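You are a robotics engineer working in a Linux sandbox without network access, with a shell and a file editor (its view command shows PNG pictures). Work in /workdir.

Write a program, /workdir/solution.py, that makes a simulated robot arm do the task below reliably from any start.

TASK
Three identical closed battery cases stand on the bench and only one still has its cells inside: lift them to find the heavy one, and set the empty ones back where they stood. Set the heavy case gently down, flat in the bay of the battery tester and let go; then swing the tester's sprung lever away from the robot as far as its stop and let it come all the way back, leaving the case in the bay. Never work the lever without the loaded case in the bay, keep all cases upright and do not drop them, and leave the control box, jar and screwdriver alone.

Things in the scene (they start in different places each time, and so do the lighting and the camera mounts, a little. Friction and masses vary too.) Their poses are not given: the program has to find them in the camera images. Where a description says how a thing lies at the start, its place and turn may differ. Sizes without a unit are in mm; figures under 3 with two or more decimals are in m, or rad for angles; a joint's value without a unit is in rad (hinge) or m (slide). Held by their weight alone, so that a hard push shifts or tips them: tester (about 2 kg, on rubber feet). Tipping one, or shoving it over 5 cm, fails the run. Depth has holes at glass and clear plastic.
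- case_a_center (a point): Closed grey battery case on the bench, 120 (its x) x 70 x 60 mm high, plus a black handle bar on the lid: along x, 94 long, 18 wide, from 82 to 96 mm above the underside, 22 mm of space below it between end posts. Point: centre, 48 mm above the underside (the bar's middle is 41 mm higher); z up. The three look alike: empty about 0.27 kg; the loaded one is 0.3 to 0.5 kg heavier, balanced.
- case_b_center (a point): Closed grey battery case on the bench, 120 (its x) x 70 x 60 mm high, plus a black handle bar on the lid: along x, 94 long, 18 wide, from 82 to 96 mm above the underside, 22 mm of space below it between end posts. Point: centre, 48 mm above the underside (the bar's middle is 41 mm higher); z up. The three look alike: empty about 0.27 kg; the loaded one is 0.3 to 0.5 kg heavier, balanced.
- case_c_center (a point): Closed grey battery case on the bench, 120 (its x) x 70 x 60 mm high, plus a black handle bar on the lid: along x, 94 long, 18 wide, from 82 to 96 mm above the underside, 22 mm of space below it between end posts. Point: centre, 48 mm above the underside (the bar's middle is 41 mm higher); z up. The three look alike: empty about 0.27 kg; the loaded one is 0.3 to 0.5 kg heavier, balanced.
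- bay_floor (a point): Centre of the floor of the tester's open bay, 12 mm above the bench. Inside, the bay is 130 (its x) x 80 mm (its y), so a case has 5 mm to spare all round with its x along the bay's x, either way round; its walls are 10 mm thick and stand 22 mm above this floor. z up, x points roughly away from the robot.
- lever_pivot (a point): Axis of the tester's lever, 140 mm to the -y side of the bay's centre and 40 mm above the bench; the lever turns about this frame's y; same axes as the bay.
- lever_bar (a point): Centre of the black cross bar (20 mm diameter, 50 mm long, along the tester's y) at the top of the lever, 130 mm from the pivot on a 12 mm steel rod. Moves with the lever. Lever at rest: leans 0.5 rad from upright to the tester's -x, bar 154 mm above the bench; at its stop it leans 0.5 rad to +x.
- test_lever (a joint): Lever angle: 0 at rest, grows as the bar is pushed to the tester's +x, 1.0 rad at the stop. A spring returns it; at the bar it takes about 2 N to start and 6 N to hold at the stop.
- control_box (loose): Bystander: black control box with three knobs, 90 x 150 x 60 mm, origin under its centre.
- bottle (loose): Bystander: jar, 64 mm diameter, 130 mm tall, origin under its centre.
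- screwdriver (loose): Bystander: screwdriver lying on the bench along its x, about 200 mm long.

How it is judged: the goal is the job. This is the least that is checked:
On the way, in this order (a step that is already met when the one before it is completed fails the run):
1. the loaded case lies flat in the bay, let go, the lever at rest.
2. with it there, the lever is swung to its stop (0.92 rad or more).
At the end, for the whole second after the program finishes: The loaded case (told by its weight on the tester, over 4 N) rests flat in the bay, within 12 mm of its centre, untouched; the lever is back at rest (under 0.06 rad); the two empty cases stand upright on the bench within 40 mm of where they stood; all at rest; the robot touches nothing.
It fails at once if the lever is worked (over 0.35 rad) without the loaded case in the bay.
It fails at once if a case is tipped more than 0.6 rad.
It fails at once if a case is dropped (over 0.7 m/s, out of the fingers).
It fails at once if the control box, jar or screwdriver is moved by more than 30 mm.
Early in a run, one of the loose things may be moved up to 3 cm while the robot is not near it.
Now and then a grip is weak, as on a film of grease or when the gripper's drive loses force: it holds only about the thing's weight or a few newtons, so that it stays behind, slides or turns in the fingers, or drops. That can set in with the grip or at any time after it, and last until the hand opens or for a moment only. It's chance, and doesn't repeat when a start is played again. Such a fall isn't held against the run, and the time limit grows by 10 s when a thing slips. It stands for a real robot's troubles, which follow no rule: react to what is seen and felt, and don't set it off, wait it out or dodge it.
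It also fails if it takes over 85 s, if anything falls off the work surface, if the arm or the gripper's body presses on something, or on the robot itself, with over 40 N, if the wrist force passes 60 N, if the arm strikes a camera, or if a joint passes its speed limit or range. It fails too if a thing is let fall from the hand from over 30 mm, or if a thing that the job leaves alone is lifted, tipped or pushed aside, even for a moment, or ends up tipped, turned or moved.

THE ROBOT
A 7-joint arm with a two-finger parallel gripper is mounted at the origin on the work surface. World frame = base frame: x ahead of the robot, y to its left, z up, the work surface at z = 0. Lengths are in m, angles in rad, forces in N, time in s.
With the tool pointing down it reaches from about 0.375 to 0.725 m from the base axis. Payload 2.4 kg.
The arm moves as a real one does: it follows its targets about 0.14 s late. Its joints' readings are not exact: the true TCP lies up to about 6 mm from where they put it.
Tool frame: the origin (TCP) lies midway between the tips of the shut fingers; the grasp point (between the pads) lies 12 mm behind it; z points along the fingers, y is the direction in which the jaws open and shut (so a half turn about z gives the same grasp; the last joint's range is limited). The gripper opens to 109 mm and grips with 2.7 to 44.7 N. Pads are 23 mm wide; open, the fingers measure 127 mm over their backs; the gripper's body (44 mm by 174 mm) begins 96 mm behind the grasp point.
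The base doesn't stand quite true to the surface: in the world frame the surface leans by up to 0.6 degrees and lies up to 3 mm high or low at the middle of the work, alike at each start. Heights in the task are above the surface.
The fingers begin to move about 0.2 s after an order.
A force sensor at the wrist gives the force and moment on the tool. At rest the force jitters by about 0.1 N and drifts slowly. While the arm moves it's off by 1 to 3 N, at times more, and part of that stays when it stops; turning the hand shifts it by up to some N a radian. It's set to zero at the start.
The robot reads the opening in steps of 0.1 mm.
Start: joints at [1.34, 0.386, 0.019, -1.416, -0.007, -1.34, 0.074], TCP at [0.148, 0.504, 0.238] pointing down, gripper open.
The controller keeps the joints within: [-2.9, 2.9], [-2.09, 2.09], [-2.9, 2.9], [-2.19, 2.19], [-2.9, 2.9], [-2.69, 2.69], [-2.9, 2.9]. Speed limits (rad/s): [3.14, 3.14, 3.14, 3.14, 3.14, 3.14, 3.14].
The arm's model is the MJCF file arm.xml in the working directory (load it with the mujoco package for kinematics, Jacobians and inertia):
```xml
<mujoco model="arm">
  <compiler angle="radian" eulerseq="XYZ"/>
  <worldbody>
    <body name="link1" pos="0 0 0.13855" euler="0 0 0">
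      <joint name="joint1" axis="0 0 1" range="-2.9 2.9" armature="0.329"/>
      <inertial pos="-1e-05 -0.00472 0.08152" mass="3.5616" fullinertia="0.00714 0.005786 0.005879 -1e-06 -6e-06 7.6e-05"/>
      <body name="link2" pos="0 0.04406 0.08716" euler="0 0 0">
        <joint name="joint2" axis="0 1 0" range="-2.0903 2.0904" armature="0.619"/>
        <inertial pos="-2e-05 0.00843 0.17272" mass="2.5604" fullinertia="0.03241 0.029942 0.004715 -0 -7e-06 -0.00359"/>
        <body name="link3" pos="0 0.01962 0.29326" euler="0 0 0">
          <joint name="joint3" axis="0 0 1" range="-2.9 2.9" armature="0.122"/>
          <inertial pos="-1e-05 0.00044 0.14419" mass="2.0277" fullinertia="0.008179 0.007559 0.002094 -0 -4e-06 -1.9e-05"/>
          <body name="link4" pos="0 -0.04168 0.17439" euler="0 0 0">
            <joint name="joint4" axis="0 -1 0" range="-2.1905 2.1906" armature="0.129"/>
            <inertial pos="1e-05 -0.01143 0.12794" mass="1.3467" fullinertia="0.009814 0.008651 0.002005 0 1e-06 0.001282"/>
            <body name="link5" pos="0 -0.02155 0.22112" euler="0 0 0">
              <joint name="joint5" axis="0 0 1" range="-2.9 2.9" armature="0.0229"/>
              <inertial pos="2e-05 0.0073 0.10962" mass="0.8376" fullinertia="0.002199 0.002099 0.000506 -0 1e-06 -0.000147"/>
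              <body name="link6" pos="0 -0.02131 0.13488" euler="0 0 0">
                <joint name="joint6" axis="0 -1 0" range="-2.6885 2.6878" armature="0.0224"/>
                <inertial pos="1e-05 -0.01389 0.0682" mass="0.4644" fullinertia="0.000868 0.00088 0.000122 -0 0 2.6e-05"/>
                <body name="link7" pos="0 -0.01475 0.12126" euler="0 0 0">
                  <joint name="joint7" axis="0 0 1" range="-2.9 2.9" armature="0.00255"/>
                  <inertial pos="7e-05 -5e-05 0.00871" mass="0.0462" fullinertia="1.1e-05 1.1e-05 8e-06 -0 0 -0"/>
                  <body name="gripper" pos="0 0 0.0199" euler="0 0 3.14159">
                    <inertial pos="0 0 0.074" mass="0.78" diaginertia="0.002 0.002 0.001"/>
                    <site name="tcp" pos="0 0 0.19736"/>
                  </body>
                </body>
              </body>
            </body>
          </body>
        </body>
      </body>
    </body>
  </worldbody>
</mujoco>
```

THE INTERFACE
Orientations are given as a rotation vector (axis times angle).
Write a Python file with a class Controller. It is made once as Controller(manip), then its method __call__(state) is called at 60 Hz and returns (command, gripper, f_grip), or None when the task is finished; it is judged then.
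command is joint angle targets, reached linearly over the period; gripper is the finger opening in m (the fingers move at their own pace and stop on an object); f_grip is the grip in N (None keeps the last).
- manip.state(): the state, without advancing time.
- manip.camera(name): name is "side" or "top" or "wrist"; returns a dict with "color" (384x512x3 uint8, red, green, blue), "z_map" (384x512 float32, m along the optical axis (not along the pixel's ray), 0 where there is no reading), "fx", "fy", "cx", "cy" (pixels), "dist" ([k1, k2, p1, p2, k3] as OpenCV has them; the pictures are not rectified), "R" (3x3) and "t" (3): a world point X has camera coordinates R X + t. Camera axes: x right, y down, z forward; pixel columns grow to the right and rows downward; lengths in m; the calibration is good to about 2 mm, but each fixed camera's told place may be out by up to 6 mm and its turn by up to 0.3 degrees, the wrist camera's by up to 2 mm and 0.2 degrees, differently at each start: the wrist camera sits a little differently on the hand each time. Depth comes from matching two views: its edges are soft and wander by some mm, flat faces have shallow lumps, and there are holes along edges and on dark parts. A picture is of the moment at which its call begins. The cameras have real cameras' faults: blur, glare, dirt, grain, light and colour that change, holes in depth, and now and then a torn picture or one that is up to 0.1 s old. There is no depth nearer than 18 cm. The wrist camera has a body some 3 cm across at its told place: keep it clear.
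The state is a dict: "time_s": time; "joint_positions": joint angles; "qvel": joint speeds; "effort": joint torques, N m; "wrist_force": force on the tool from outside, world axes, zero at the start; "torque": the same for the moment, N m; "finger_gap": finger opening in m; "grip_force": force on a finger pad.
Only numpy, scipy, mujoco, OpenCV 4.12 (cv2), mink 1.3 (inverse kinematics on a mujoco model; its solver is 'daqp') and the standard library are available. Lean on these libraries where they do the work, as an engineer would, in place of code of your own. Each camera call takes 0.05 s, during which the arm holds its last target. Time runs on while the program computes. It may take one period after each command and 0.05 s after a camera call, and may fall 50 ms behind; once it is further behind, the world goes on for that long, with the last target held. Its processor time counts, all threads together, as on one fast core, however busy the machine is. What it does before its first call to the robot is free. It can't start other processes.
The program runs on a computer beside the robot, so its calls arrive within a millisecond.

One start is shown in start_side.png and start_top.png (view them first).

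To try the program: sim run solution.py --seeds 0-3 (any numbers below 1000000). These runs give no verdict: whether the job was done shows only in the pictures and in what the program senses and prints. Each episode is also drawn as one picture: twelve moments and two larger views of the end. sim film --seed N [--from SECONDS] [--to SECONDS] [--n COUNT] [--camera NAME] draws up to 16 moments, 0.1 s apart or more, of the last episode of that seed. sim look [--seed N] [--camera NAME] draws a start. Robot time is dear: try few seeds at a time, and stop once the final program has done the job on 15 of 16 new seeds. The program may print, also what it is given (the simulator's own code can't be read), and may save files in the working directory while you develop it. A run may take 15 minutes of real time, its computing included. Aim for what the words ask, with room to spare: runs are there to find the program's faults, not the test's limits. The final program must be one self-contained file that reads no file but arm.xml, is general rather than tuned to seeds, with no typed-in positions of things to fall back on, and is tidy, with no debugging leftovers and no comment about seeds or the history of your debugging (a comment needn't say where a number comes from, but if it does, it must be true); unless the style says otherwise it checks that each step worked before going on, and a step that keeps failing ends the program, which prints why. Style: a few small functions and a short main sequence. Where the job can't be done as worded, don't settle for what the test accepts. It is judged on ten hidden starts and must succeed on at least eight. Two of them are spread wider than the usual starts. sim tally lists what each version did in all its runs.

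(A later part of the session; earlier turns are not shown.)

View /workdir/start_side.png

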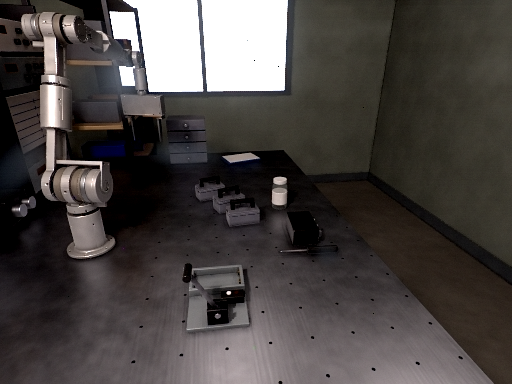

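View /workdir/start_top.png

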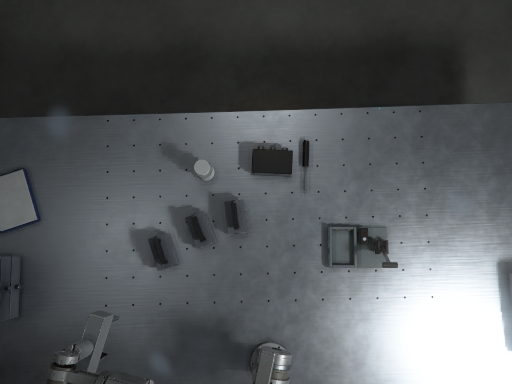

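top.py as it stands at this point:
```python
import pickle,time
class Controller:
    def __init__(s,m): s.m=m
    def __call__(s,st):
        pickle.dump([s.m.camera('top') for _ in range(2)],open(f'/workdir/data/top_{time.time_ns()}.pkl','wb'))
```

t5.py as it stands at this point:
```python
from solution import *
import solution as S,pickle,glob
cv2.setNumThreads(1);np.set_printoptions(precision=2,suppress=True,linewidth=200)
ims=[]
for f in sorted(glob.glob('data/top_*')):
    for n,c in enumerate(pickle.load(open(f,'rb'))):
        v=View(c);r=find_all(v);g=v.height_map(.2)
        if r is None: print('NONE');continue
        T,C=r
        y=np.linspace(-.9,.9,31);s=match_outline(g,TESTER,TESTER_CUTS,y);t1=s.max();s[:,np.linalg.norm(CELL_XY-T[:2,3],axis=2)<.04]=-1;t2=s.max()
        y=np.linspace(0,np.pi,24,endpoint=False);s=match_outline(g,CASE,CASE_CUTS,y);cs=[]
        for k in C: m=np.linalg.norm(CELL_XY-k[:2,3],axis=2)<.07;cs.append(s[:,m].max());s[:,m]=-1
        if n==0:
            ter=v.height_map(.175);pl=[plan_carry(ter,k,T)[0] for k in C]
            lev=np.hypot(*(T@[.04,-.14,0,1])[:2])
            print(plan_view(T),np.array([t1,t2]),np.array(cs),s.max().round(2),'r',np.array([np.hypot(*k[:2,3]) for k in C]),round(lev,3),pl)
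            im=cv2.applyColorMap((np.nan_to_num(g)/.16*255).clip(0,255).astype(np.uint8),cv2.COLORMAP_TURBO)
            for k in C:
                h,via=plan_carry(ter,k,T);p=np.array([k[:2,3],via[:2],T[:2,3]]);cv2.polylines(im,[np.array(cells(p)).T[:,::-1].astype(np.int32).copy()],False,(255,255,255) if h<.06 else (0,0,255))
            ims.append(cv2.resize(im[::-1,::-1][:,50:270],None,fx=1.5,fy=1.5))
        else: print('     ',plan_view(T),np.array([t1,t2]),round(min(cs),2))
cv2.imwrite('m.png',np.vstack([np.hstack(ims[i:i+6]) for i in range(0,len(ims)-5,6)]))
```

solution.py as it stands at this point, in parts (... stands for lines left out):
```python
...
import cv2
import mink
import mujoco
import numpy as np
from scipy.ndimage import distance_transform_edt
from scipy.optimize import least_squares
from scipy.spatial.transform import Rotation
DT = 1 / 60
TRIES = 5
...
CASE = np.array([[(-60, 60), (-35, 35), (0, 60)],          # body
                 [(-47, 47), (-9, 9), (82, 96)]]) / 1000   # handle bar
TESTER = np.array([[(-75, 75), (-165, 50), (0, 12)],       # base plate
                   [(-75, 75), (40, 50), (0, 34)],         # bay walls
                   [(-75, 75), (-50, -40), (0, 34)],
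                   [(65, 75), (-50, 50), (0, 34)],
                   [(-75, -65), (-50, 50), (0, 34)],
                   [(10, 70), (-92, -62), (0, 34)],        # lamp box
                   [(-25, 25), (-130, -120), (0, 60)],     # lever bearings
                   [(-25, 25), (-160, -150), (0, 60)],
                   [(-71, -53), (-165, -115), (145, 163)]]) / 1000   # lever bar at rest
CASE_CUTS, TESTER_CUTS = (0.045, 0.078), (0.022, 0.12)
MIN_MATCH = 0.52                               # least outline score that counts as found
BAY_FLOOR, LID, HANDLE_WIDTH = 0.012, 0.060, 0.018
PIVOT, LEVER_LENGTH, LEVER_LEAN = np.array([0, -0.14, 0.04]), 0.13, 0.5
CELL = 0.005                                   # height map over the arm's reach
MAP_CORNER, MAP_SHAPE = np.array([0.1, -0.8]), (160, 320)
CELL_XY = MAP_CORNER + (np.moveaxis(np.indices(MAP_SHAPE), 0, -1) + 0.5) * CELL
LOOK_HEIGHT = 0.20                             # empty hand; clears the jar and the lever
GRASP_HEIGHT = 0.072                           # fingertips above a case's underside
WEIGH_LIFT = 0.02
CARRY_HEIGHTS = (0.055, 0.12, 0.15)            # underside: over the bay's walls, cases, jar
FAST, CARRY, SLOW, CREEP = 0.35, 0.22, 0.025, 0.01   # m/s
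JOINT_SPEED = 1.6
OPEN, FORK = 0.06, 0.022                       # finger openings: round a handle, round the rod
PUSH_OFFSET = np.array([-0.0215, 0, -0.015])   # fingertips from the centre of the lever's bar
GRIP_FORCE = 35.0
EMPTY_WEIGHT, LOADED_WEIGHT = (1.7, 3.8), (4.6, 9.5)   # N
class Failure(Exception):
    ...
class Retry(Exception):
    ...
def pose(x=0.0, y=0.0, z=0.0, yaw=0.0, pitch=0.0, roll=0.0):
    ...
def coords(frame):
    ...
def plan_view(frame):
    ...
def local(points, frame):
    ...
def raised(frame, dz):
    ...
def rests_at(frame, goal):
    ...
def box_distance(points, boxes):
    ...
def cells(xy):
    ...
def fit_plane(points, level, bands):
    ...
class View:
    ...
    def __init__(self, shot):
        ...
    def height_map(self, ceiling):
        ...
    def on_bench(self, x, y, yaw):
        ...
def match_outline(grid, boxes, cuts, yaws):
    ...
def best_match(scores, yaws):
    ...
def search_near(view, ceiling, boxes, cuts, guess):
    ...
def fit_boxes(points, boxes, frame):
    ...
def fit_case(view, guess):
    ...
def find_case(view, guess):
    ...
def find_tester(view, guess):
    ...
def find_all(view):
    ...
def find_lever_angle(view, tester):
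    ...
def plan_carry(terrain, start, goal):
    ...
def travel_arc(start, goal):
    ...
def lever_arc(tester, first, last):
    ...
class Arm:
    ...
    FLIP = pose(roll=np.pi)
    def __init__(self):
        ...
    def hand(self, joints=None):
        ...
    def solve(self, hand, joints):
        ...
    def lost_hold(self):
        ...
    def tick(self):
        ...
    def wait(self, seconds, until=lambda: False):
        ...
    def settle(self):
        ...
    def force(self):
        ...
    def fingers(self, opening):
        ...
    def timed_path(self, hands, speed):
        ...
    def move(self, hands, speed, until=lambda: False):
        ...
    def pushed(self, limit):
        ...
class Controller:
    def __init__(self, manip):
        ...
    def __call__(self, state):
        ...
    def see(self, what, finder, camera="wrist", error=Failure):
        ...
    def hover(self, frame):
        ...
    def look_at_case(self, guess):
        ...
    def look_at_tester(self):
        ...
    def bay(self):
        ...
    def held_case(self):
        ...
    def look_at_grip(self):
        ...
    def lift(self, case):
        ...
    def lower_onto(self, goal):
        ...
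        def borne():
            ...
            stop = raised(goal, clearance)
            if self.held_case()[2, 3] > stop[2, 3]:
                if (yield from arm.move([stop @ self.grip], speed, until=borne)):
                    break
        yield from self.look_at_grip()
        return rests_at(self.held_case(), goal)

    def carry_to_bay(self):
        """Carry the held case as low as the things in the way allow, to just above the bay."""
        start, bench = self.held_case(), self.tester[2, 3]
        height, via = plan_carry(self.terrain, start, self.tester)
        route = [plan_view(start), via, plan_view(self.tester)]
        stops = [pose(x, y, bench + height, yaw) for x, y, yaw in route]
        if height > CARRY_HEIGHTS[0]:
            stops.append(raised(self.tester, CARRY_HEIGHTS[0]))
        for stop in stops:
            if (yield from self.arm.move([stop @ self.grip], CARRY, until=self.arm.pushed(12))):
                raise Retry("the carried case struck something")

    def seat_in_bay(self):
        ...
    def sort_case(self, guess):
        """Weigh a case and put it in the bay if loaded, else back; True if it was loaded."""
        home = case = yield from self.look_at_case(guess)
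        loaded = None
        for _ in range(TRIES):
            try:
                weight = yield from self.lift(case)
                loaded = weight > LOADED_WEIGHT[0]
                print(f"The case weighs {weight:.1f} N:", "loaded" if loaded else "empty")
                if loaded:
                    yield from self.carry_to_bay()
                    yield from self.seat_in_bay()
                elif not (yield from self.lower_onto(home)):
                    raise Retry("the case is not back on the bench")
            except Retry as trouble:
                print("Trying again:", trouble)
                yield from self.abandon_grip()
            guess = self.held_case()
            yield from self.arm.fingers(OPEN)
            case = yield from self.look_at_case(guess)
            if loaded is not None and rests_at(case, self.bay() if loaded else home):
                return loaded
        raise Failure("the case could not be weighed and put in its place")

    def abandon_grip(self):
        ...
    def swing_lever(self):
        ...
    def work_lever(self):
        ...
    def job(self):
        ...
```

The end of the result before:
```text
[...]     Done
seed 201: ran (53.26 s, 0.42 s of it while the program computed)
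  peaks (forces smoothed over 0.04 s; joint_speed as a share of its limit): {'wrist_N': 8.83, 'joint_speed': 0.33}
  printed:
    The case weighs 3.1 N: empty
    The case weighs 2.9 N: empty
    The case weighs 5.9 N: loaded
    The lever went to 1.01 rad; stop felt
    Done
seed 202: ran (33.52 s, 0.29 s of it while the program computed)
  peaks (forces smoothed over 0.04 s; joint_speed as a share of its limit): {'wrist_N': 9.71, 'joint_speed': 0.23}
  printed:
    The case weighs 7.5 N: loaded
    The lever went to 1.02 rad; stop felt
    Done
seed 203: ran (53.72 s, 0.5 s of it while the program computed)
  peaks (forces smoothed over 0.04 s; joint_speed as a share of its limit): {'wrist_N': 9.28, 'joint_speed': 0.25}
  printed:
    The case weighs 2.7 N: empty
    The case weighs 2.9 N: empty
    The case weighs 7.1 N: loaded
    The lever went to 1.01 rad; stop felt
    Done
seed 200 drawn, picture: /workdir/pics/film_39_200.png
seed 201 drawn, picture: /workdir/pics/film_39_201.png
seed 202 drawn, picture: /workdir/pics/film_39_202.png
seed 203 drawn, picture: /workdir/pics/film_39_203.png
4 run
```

```bash
cd /workdir; sim run solution.py --seeds 204-209
cat > ends.py <<'E'
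import sys,glob,cv2,numpy as np,os
rows=[]
for s in sys.argv[1:]:
    f=max(glob.glob(f'pics/film_*_{s}.png'),key=os.path.getmtime);im=cv2.imread(f)
    a=cv2.resize(im[:225,:300],(480,360));b=cv2.resize(im[450:675,900:],(480,360))
    r=np.hstack([a,b,cv2.resize(im[675:],(960,360))]);cv2.putText(r,s,(10,50),0,1,(0,255,255),2);rows.append(r)
cv2.imwrite('m.png',np.vstack(rows))
E
python ends.py 200 201 202 203 204
```

View /workdir/m.png

```text
seed 204: ran (51.75 s, 0.35 s of it while the program computed)
  peaks (forces smoothed over 0.04 s; joint_speed as a share of its limit): {'wrist_N': 9.87, 'joint_speed': 0.51}
  printed:
    The case weighs 2.6 N: empty
    The case weighs 2.8 N: empty
    The case weighs 6.4 N: loaded
    The lever went to 1.01 rad; stop felt
    Done
seed 205: ran (31.64 s, 0.31 s of it while the program computed)
  peaks (forces smoothed over 0.04 s; joint_speed as a share of its limit): {'wrist_N': 7.84, 'joint_speed': 0.25}
  printed:
    The case weighs 6.2 N: loaded
    The lever went to 1.00 rad; stop felt
    Done
seed 206: ran (32.19 s, 0.33 s of it while the program computed)
  peaks (forces smoothed over 0.04 s; joint_speed as a share of its limit): {'wrist_N': 9.32, 'joint_speed': 0.25}
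  printed:
    The case weighs 7.4 N: loaded
    The lever went to 1.00 rad; stop felt
    Done
seed 207: ran (49.27 s, 0.53 s of it while the program computed)
  peaks (forces smoothed over 0.04 s; joint_speed as a share of its limit): {'wrist_N': 9.89, 'joint_speed': 0.26}
  printed:
    The case weighs 2.8 N: empty
    Trying again: the grip is weak
    The case weighs 6.3 N: loaded
    The lever went to 1.00 rad; stop felt
    Done
seed 208: ran (53.37 s, 0.53 s of it while the program computed)
  peaks (forces smoothed over 0.04 s; joint_speed as a share of its limit): {'wrist_N': 9.06, 'joint_speed': 0.28}
  printed:
    The case weighs 2.7 N: empty
    The case weighs 2.8 N: empty
    The case weighs 7.0 N: loaded
    The lever went to 1.00 rad; stop felt
    Done
seed 209: ran (32.91 s, 0.33 s of it while the program computed)
  peaks (forces smoothed over 0.04 s; joint_speed as a share of its limit): {'wrist_N': 8.22, 'joint_speed': 0.22}
  printed:
    The case weighs 6.8 N: loaded
    The lever went to 1.01 rad; stop felt
    Done
seed 204 drawn, picture: /workdir/pics/film_45_204.png
seed 205 drawn, picture: /workdir/pics/film_45_205.png
seed 206 drawn, picture: /workdir/pics/film_45_206.png
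seed 207 drawn, picture: /workdir/pics/film_45_207.png
seed 208 drawn, picture: /workdir/pics/film_45_208.png
seed 209 drawn, picture: /workdir/pics/film_45_209.png
6 run
```

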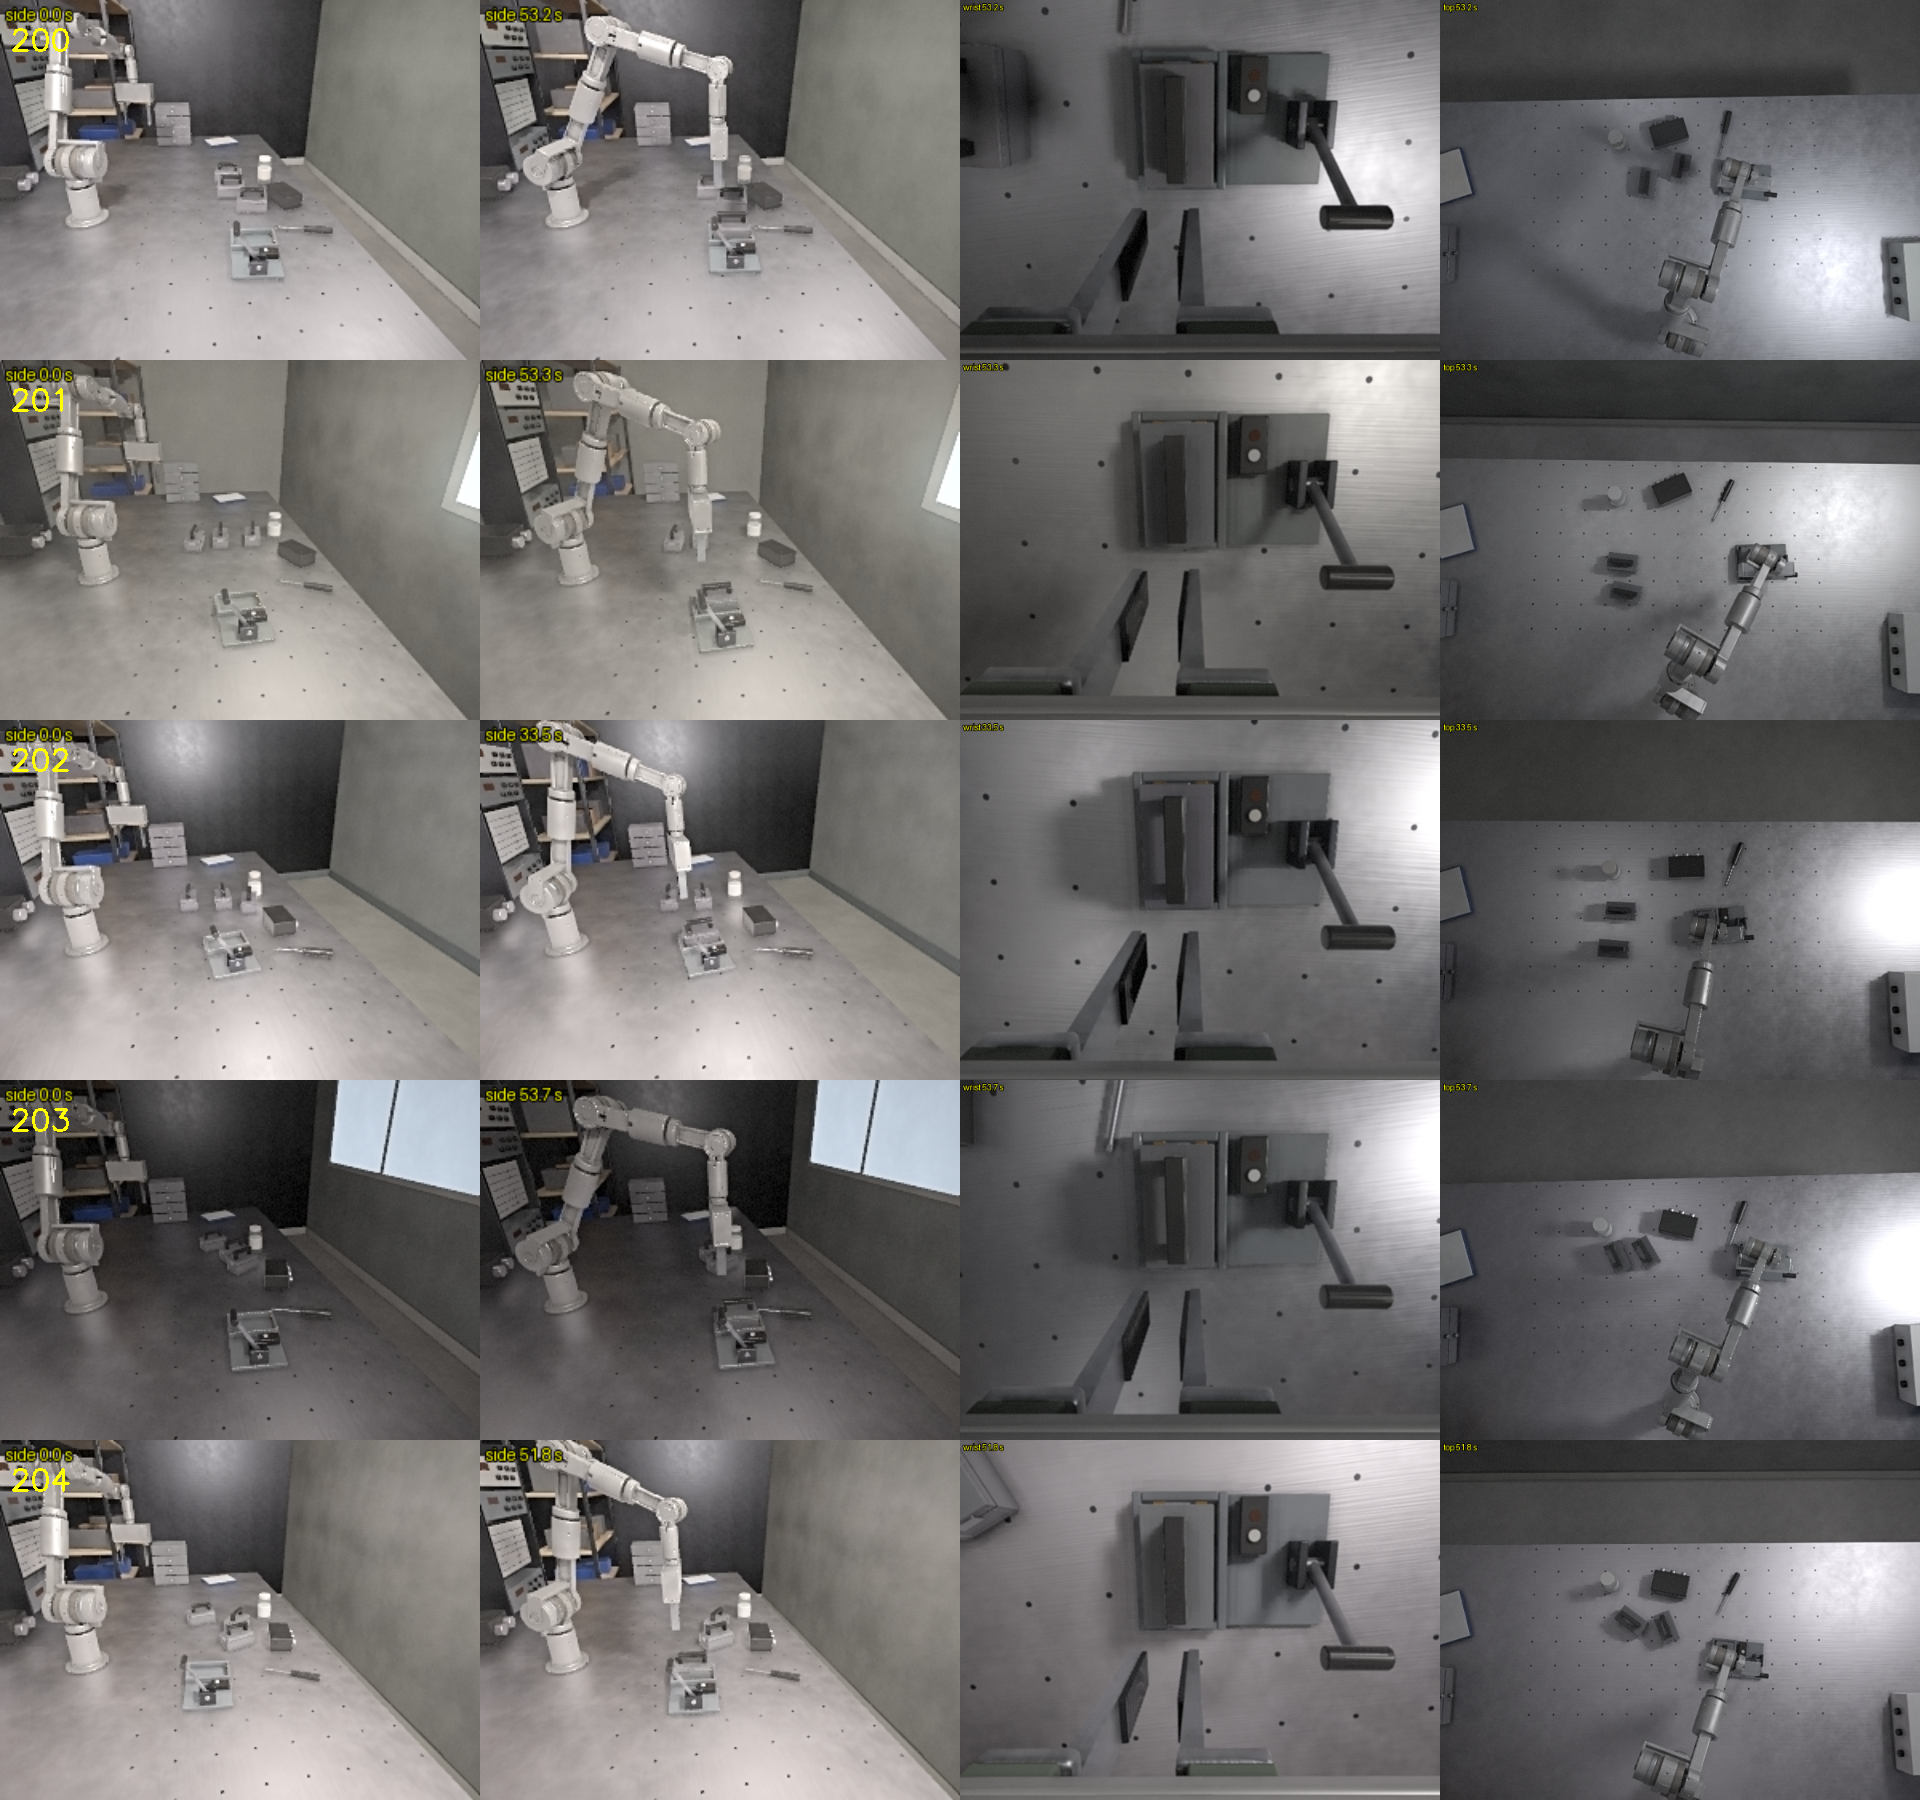

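```bash
cd /workdir; cat > t7.py <<'E'
from solution import *
from collections import Counter
arm=Arm();rng=np.random.default_rng(1);res=Counter();lim=np.array([2.9,2.09,2.9,2.19,2.9,2.69,2.9]);worst=0
def go(h):
    global worst
    j,t=arm.timed_path(h,.35);arm.target=j[-1];worst=np.maximum(worst,(abs(j)/lim).max(0))
def hover(f):
    here=arm.hand(arm.target);go([raised(here,.2-here[2,3])]);go(travel_arc(here,f@pose(x=-.045)))
for i in range(150):
    arm.target=np.array([1.34,.386,.019,-1.416,-.007,-1.34,.074])
    while 1:
        T=pose(rng.uniform(.33,.66),rng.uniform(-.4,0),-.005,rng.uniform(-.4,.4),.015);rl=np.hypot(*(T@[.062,-.14,0,1])[:2])
        if np.hypot(*T[:2,3])>.375 and rl<.8:break
    st='tester'
    try:
        hover(T)
        for k in range(3):
            r=rng.choice([.36,.55,.75]);az=rng.uniform(-.05,1.1);c=pose(r*np.cos(az),r*np.sin(az),-.005,az/2+rng.uniform(-1.57,1.57));st=f'case{r}'
            hover(c);go([raised(c,.112)]);go([raised(c,.068)])
        st='carry';h,v=plan_carry(np.zeros(MAP_SHAPE),c,T);h=rng.choice([.055,.12])
        for x,y,a in(plan_view(c),v,plan_view(T)):go([pose(x,y,h+.067,a)])
        go([raised(T,.08)]);hover(T);st=f'lever{rl:.2f}';b=lever_arc(T,-.15,0)[0];go([raised(b,.07)]);go([b]);go(lever_arc(T,-.15,1.1));go(lever_arc(T,1,-.15));go([raised(b,.1)]);res['ok']+=1
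    except Failure as e: res[st]+=1;print(st,e)
print(res,worst.round(3))
E
python t7.py
```

```text
lever0.80 [ 0.666 -0.425  0.127] is out of reach
Counter({'ok': 149, 'lever0.80': 1}) [0.467 0.776 0.101 1.    0.011 0.893 0.762]
```

```bash
cd /workdir; sim run solution.py --seeds 210-215; python ends.py 205 206 207 208 209; cp m.png m1.png; python ends.py 210 211 212 213 214 215; sim tally
```

View /workdir/m1.png

View /workdir/m.png

```text
seed 210: ran (42.09 s, 0.42 s of it while the program computed)
  peaks (forces smoothed over 0.04 s; joint_speed as a share of its limit): {'wrist_N': 9.64, 'joint_speed': 0.26}
  printed:
    The case weighs 2.8 N: empty
    The case weighs 6.0 N: loaded
    The lever went to 1.01 rad; stop felt
    Done
seed 211: ran (32.77 s, 0.27 s of it while the program computed)
  peaks (forces smoothed over 0.04 s; joint_speed as a share of its limit): {'wrist_N': 10.03, 'joint_speed': 0.25}
  printed:
    The case weighs 6.9 N: loaded
    The lever went to 1.00 rad; stop felt
    Done
seed 212: ran (33.07 s, 0.25 s of it while the program computed)
  peaks (forces smoothed over 0.04 s; joint_speed as a share of its limit): {'wrist_N': 9.36, 'joint_speed': 0.25}
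  printed:
    The case weighs 6.4 N: loaded
    The lever went to 1.02 rad; stop felt
    Done
seed 213: ran (32.86 s, 0.29 s of it while the program computed)
  peaks (forces smoothed over 0.04 s; joint_speed as a share of its limit): {'wrist_N': 10.0, 'joint_speed': 0.32}
  printed:
    The case weighs 6.3 N: loaded
    The lever went to 1.01 rad; stop felt
    Done
seed 214: ran (50.08 s, 0.28 s of it while the program computed)
  peaks (forces smoothed over 0.04 s; joint_speed as a share of its limit): {'wrist_N': 8.14, 'joint_speed': 0.25}
  printed:
    The case weighs 2.8 N: empty
    Trying again: the grip is weak
    The case weighs 7.0 N: loaded
    The lever went to 1.00 rad; stop felt
    Done
seed 215: ran (52.99 s, 0.39 s of it while the program computed)
  peaks (forces smoothed over 0.04 s; joint_speed as a share of its limit): {'wrist_N': 9.16, 'joint_speed': 0.51}
  printed:
    The case weighs 2.7 N: empty
    The case weighs 2.9 N: empty
    The case weighs 7.1 N: loaded
    The lever went to 1.00 rad; stop felt
    Done
seed 210 drawn, picture: /workdir/pics/film_51_210.png
seed 211 drawn, picture: /workdir/pics/film_51_211.png
seed 212 drawn, picture: /workdir/pics/film_51_212.png
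seed 213 drawn, picture: /workdir/pics/film_51_213.png
seed 214 drawn, picture: /workdir/pics/film_51_214.png
seed 215 drawn, picture: /workdir/pics/film_51_215.png
6 run
version 1, grab0.py: 4 runs, on seeds 1-4; peak wrist force 0 N, highest fall 0 mm, largest shift of a thing to be left alone 0 mm
version 2, ex1.py: 2 runs, on seeds 2-3; peak wrist force 6 N, highest fall 2 mm, largest shift of a thing to be left alone 2 mm
version 3, dev.py: 2 runs, on seeds 1-2; peak wrist force 10 N, highest fall 2 mm, largest shift of a thing to be left alone 452 mm
version 4, top.py: 24 runs, on seeds 100-123; peak wrist force 0 N, highest fall 0 mm, largest shift of a thing to be left alone 0 mm
version 5, dev.py: 2 runs, on seeds 104-105; peak wrist force 10 N, highest fall 13 mm, largest shift of a thing to be left alone 480 mm
version 6, dev.py: 1 runs, on seeds 109; peak wrist force 9 N, highest fall 8 mm, largest shift of a thing to be left alone 187 mm
version 7, solution.py as it stands: 16 runs, on seeds 200-215; peak wrist force 10 N, highest fall 2 mm, largest shift of a thing to be left alone 699 mm
```

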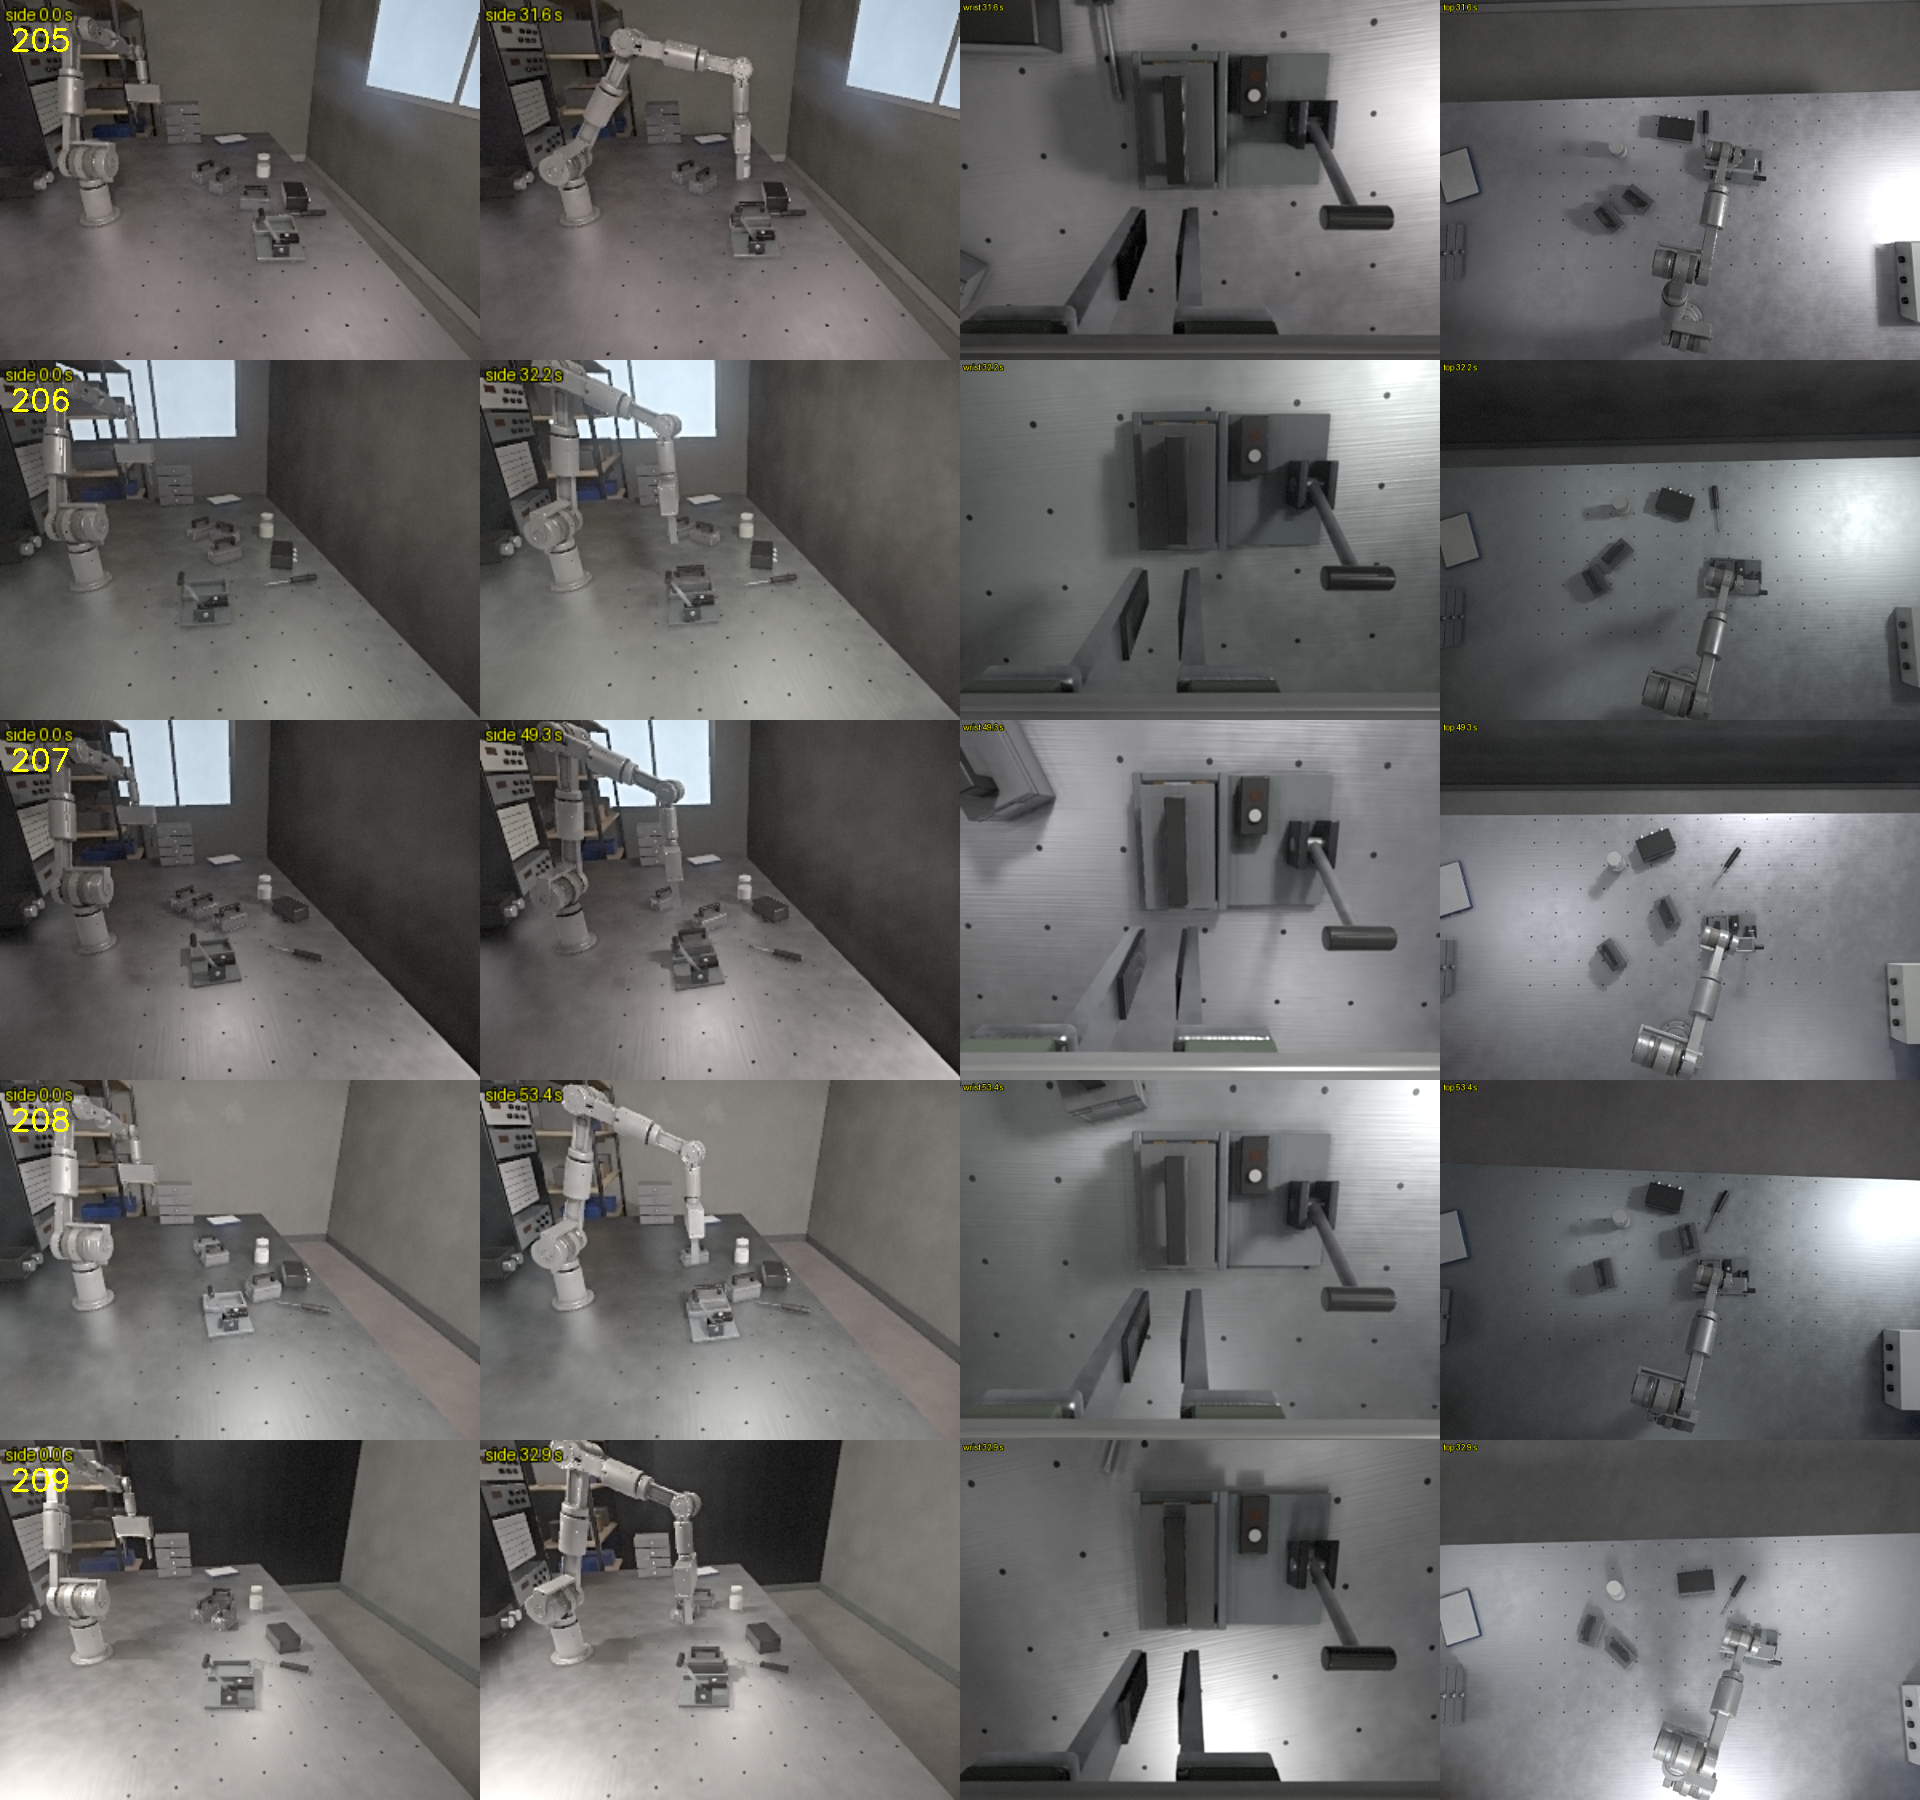

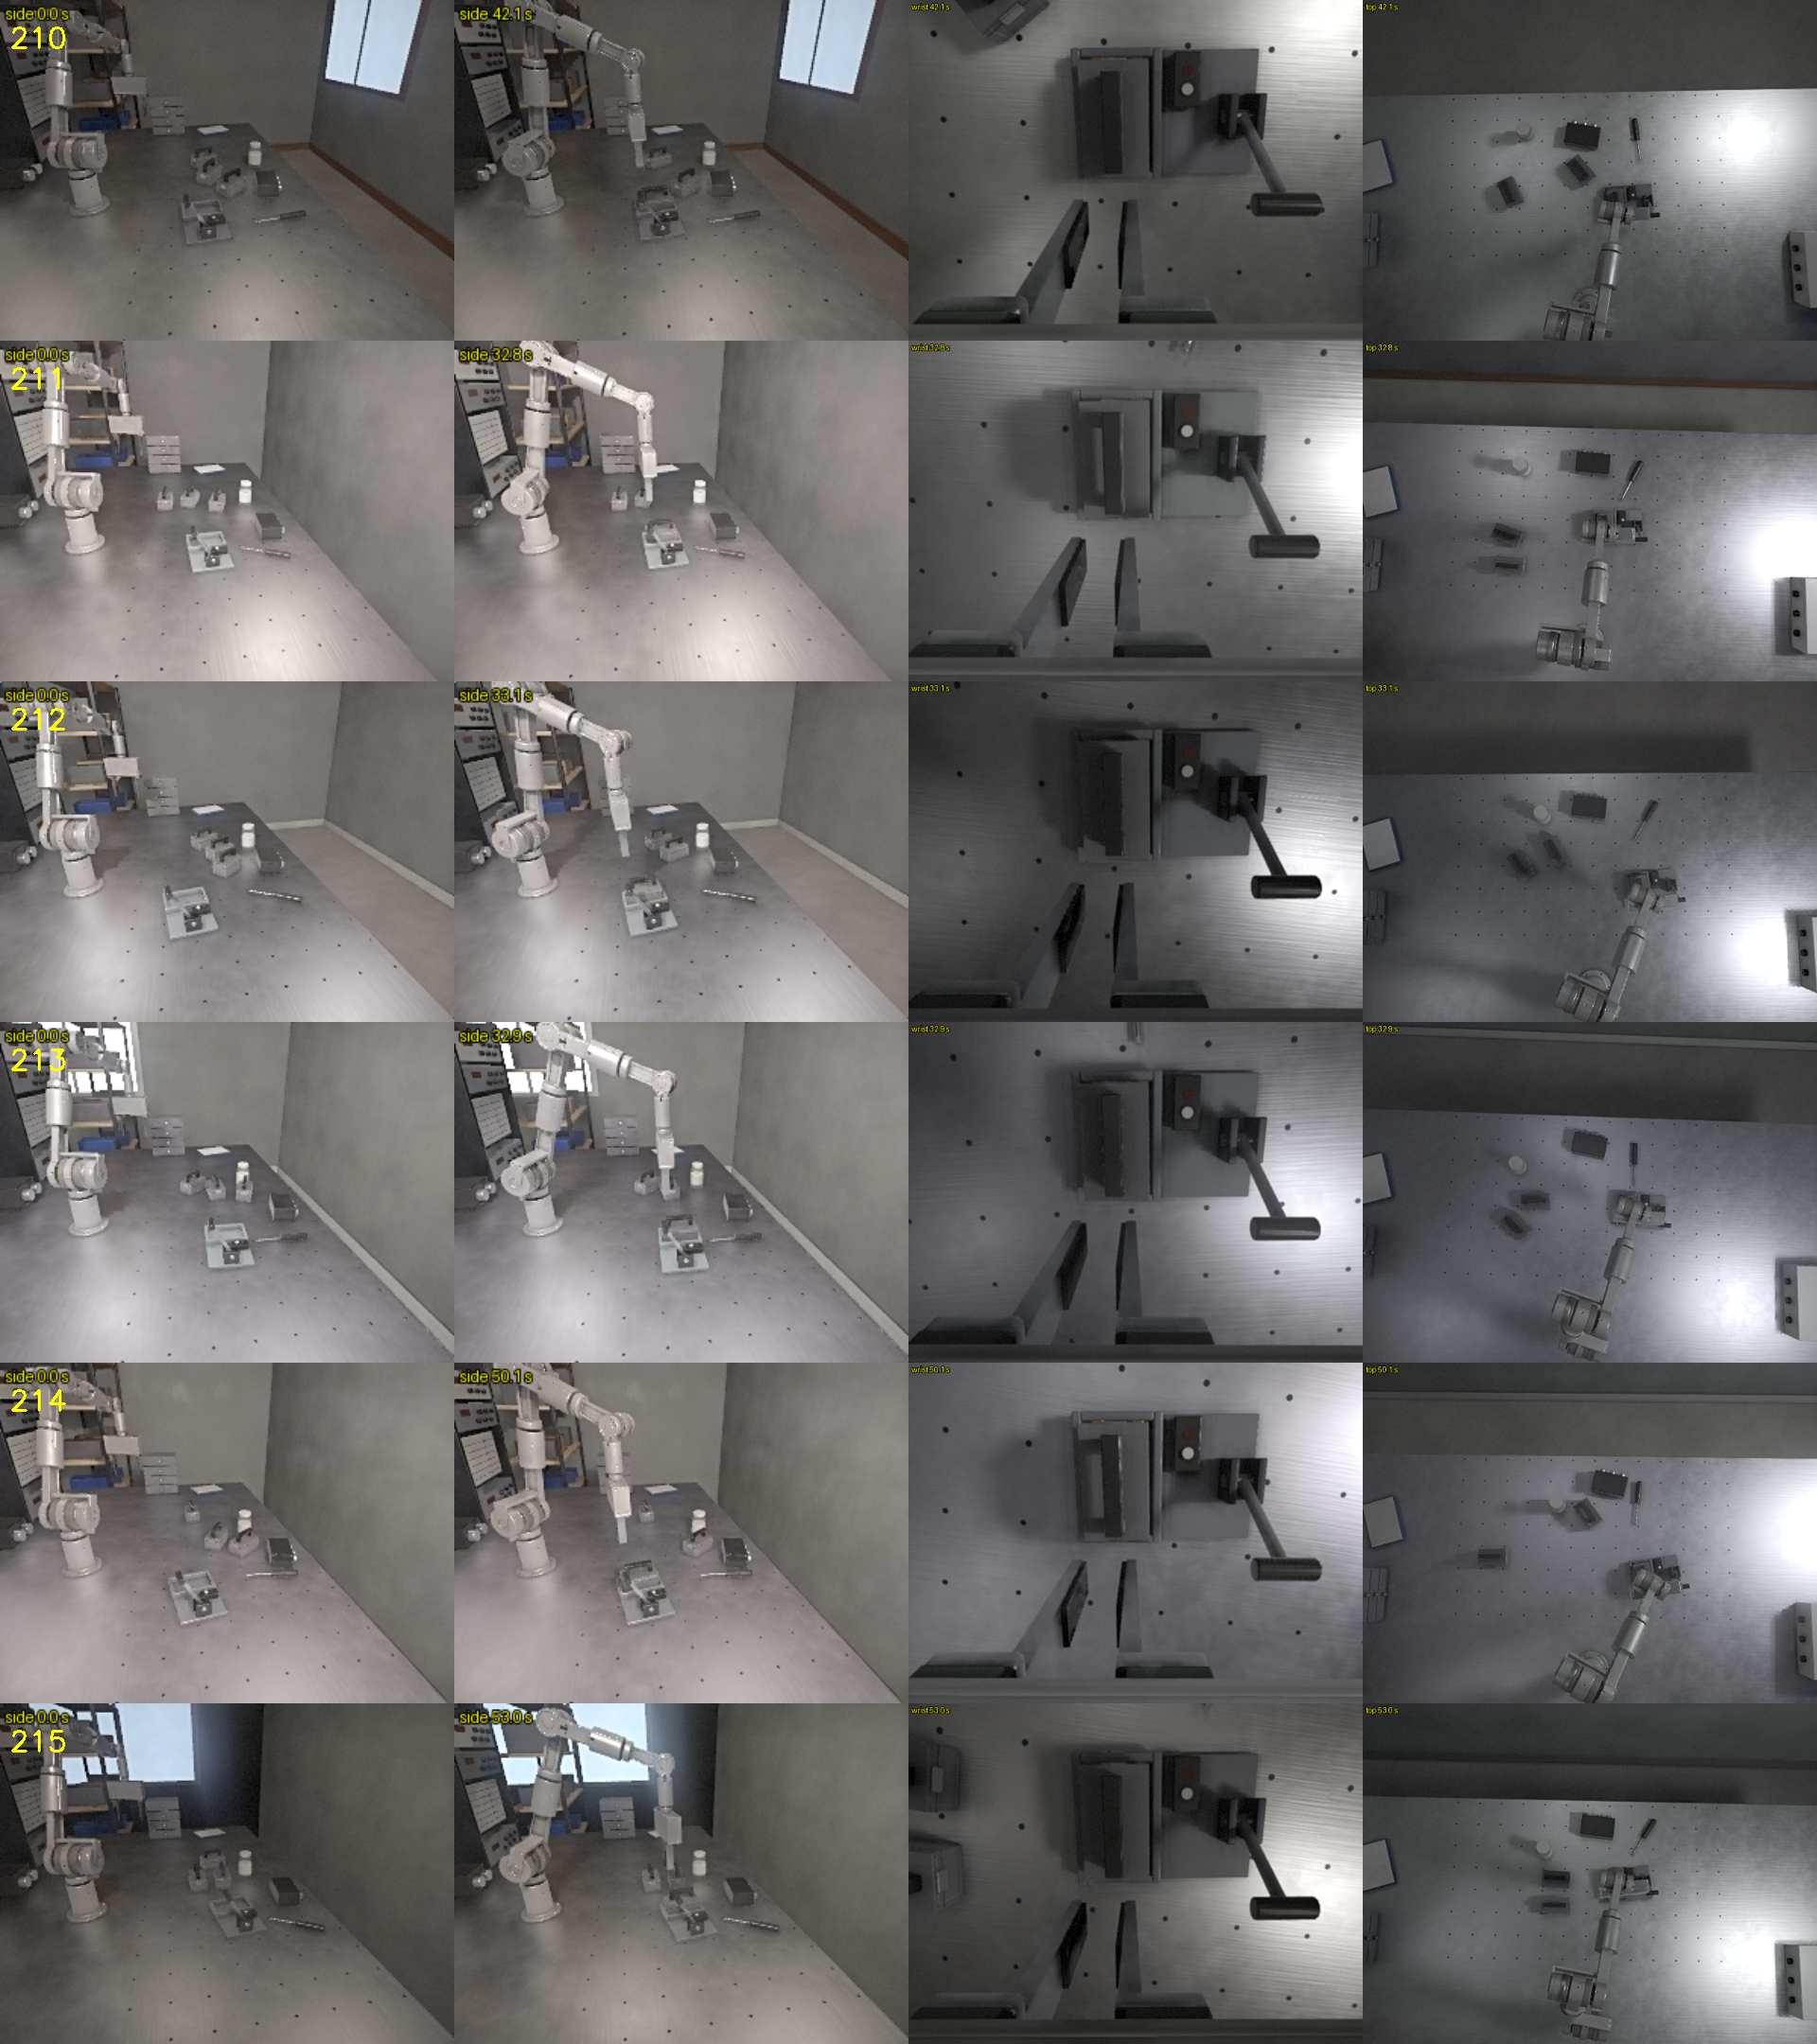

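```bash
cd /workdir; mkdir -p data/old; mv data/top_* data/old; for s in 200 201 203 204 208 215; do sim run top.py --seeds $s >/dev/null; done
python - <<'E'
from solution import *
import pickle,sys,glob;sys.modules["program"]=sys.modules["solution"]
arm=Arm()
for f in sorted(glob.glob('data/r_*')):
    log,_,_=pickle.load(open(f,'rb'))
    s=next(s for s in log if any('carry_to_bay' in t for t in s['tag']))
    print('logged run: loaded case to bay',round(np.linalg.norm((arm.hand(s['joint_positions'])-log[-1]['tester'])[:2,3])*1e3))
for s,f in zip((200,201,203,204,208,215),sorted(glob.glob('data/top_*'))):
    T,C=find_all(View(pickle.load(open(f,'rb'))[0]));print(s,'third (loaded) case to bay',round(np.linalg.norm((C[2]-T)[:2,3])*1e3))
E
mkdir -p dev; mv ex1.py grab0.py dev.py i.py inj.py mkdev.py per.py syn.py t?.py tl.py top.py v.py ends.py m.png m1.png data dev/; rm -rf __pycache__; ls; sed -n '/^class Controller/,$p' solution.py | wc -l; sim tally | tail -1
```

```text
logged run: loaded case to bay 339
logged run: loaded case to bay 449
logged run: loaded case to bay 450
logged run: loaded case to bay 435
logged run: loaded case to bay 187
200 third (loaded) case to bay 545
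201 third (loaded) case to bay 518
203 third (loaded) case to bay 706
204 third (loaded) case to bay 460
208 third (loaded) case to bay 550
215 third (loaded) case to bay 465
arm.xml
dev
pics
solution.py
start_side.png
start_top.png
204
version 7, solution.py as it stands: 16 runs, on seeds 200-215; peak wrist force 10 N, highest fall 2 mm, largest shift of a thing to be left alone 699 mm
mv: cannot stat 'tl.py': No such file or directory
```

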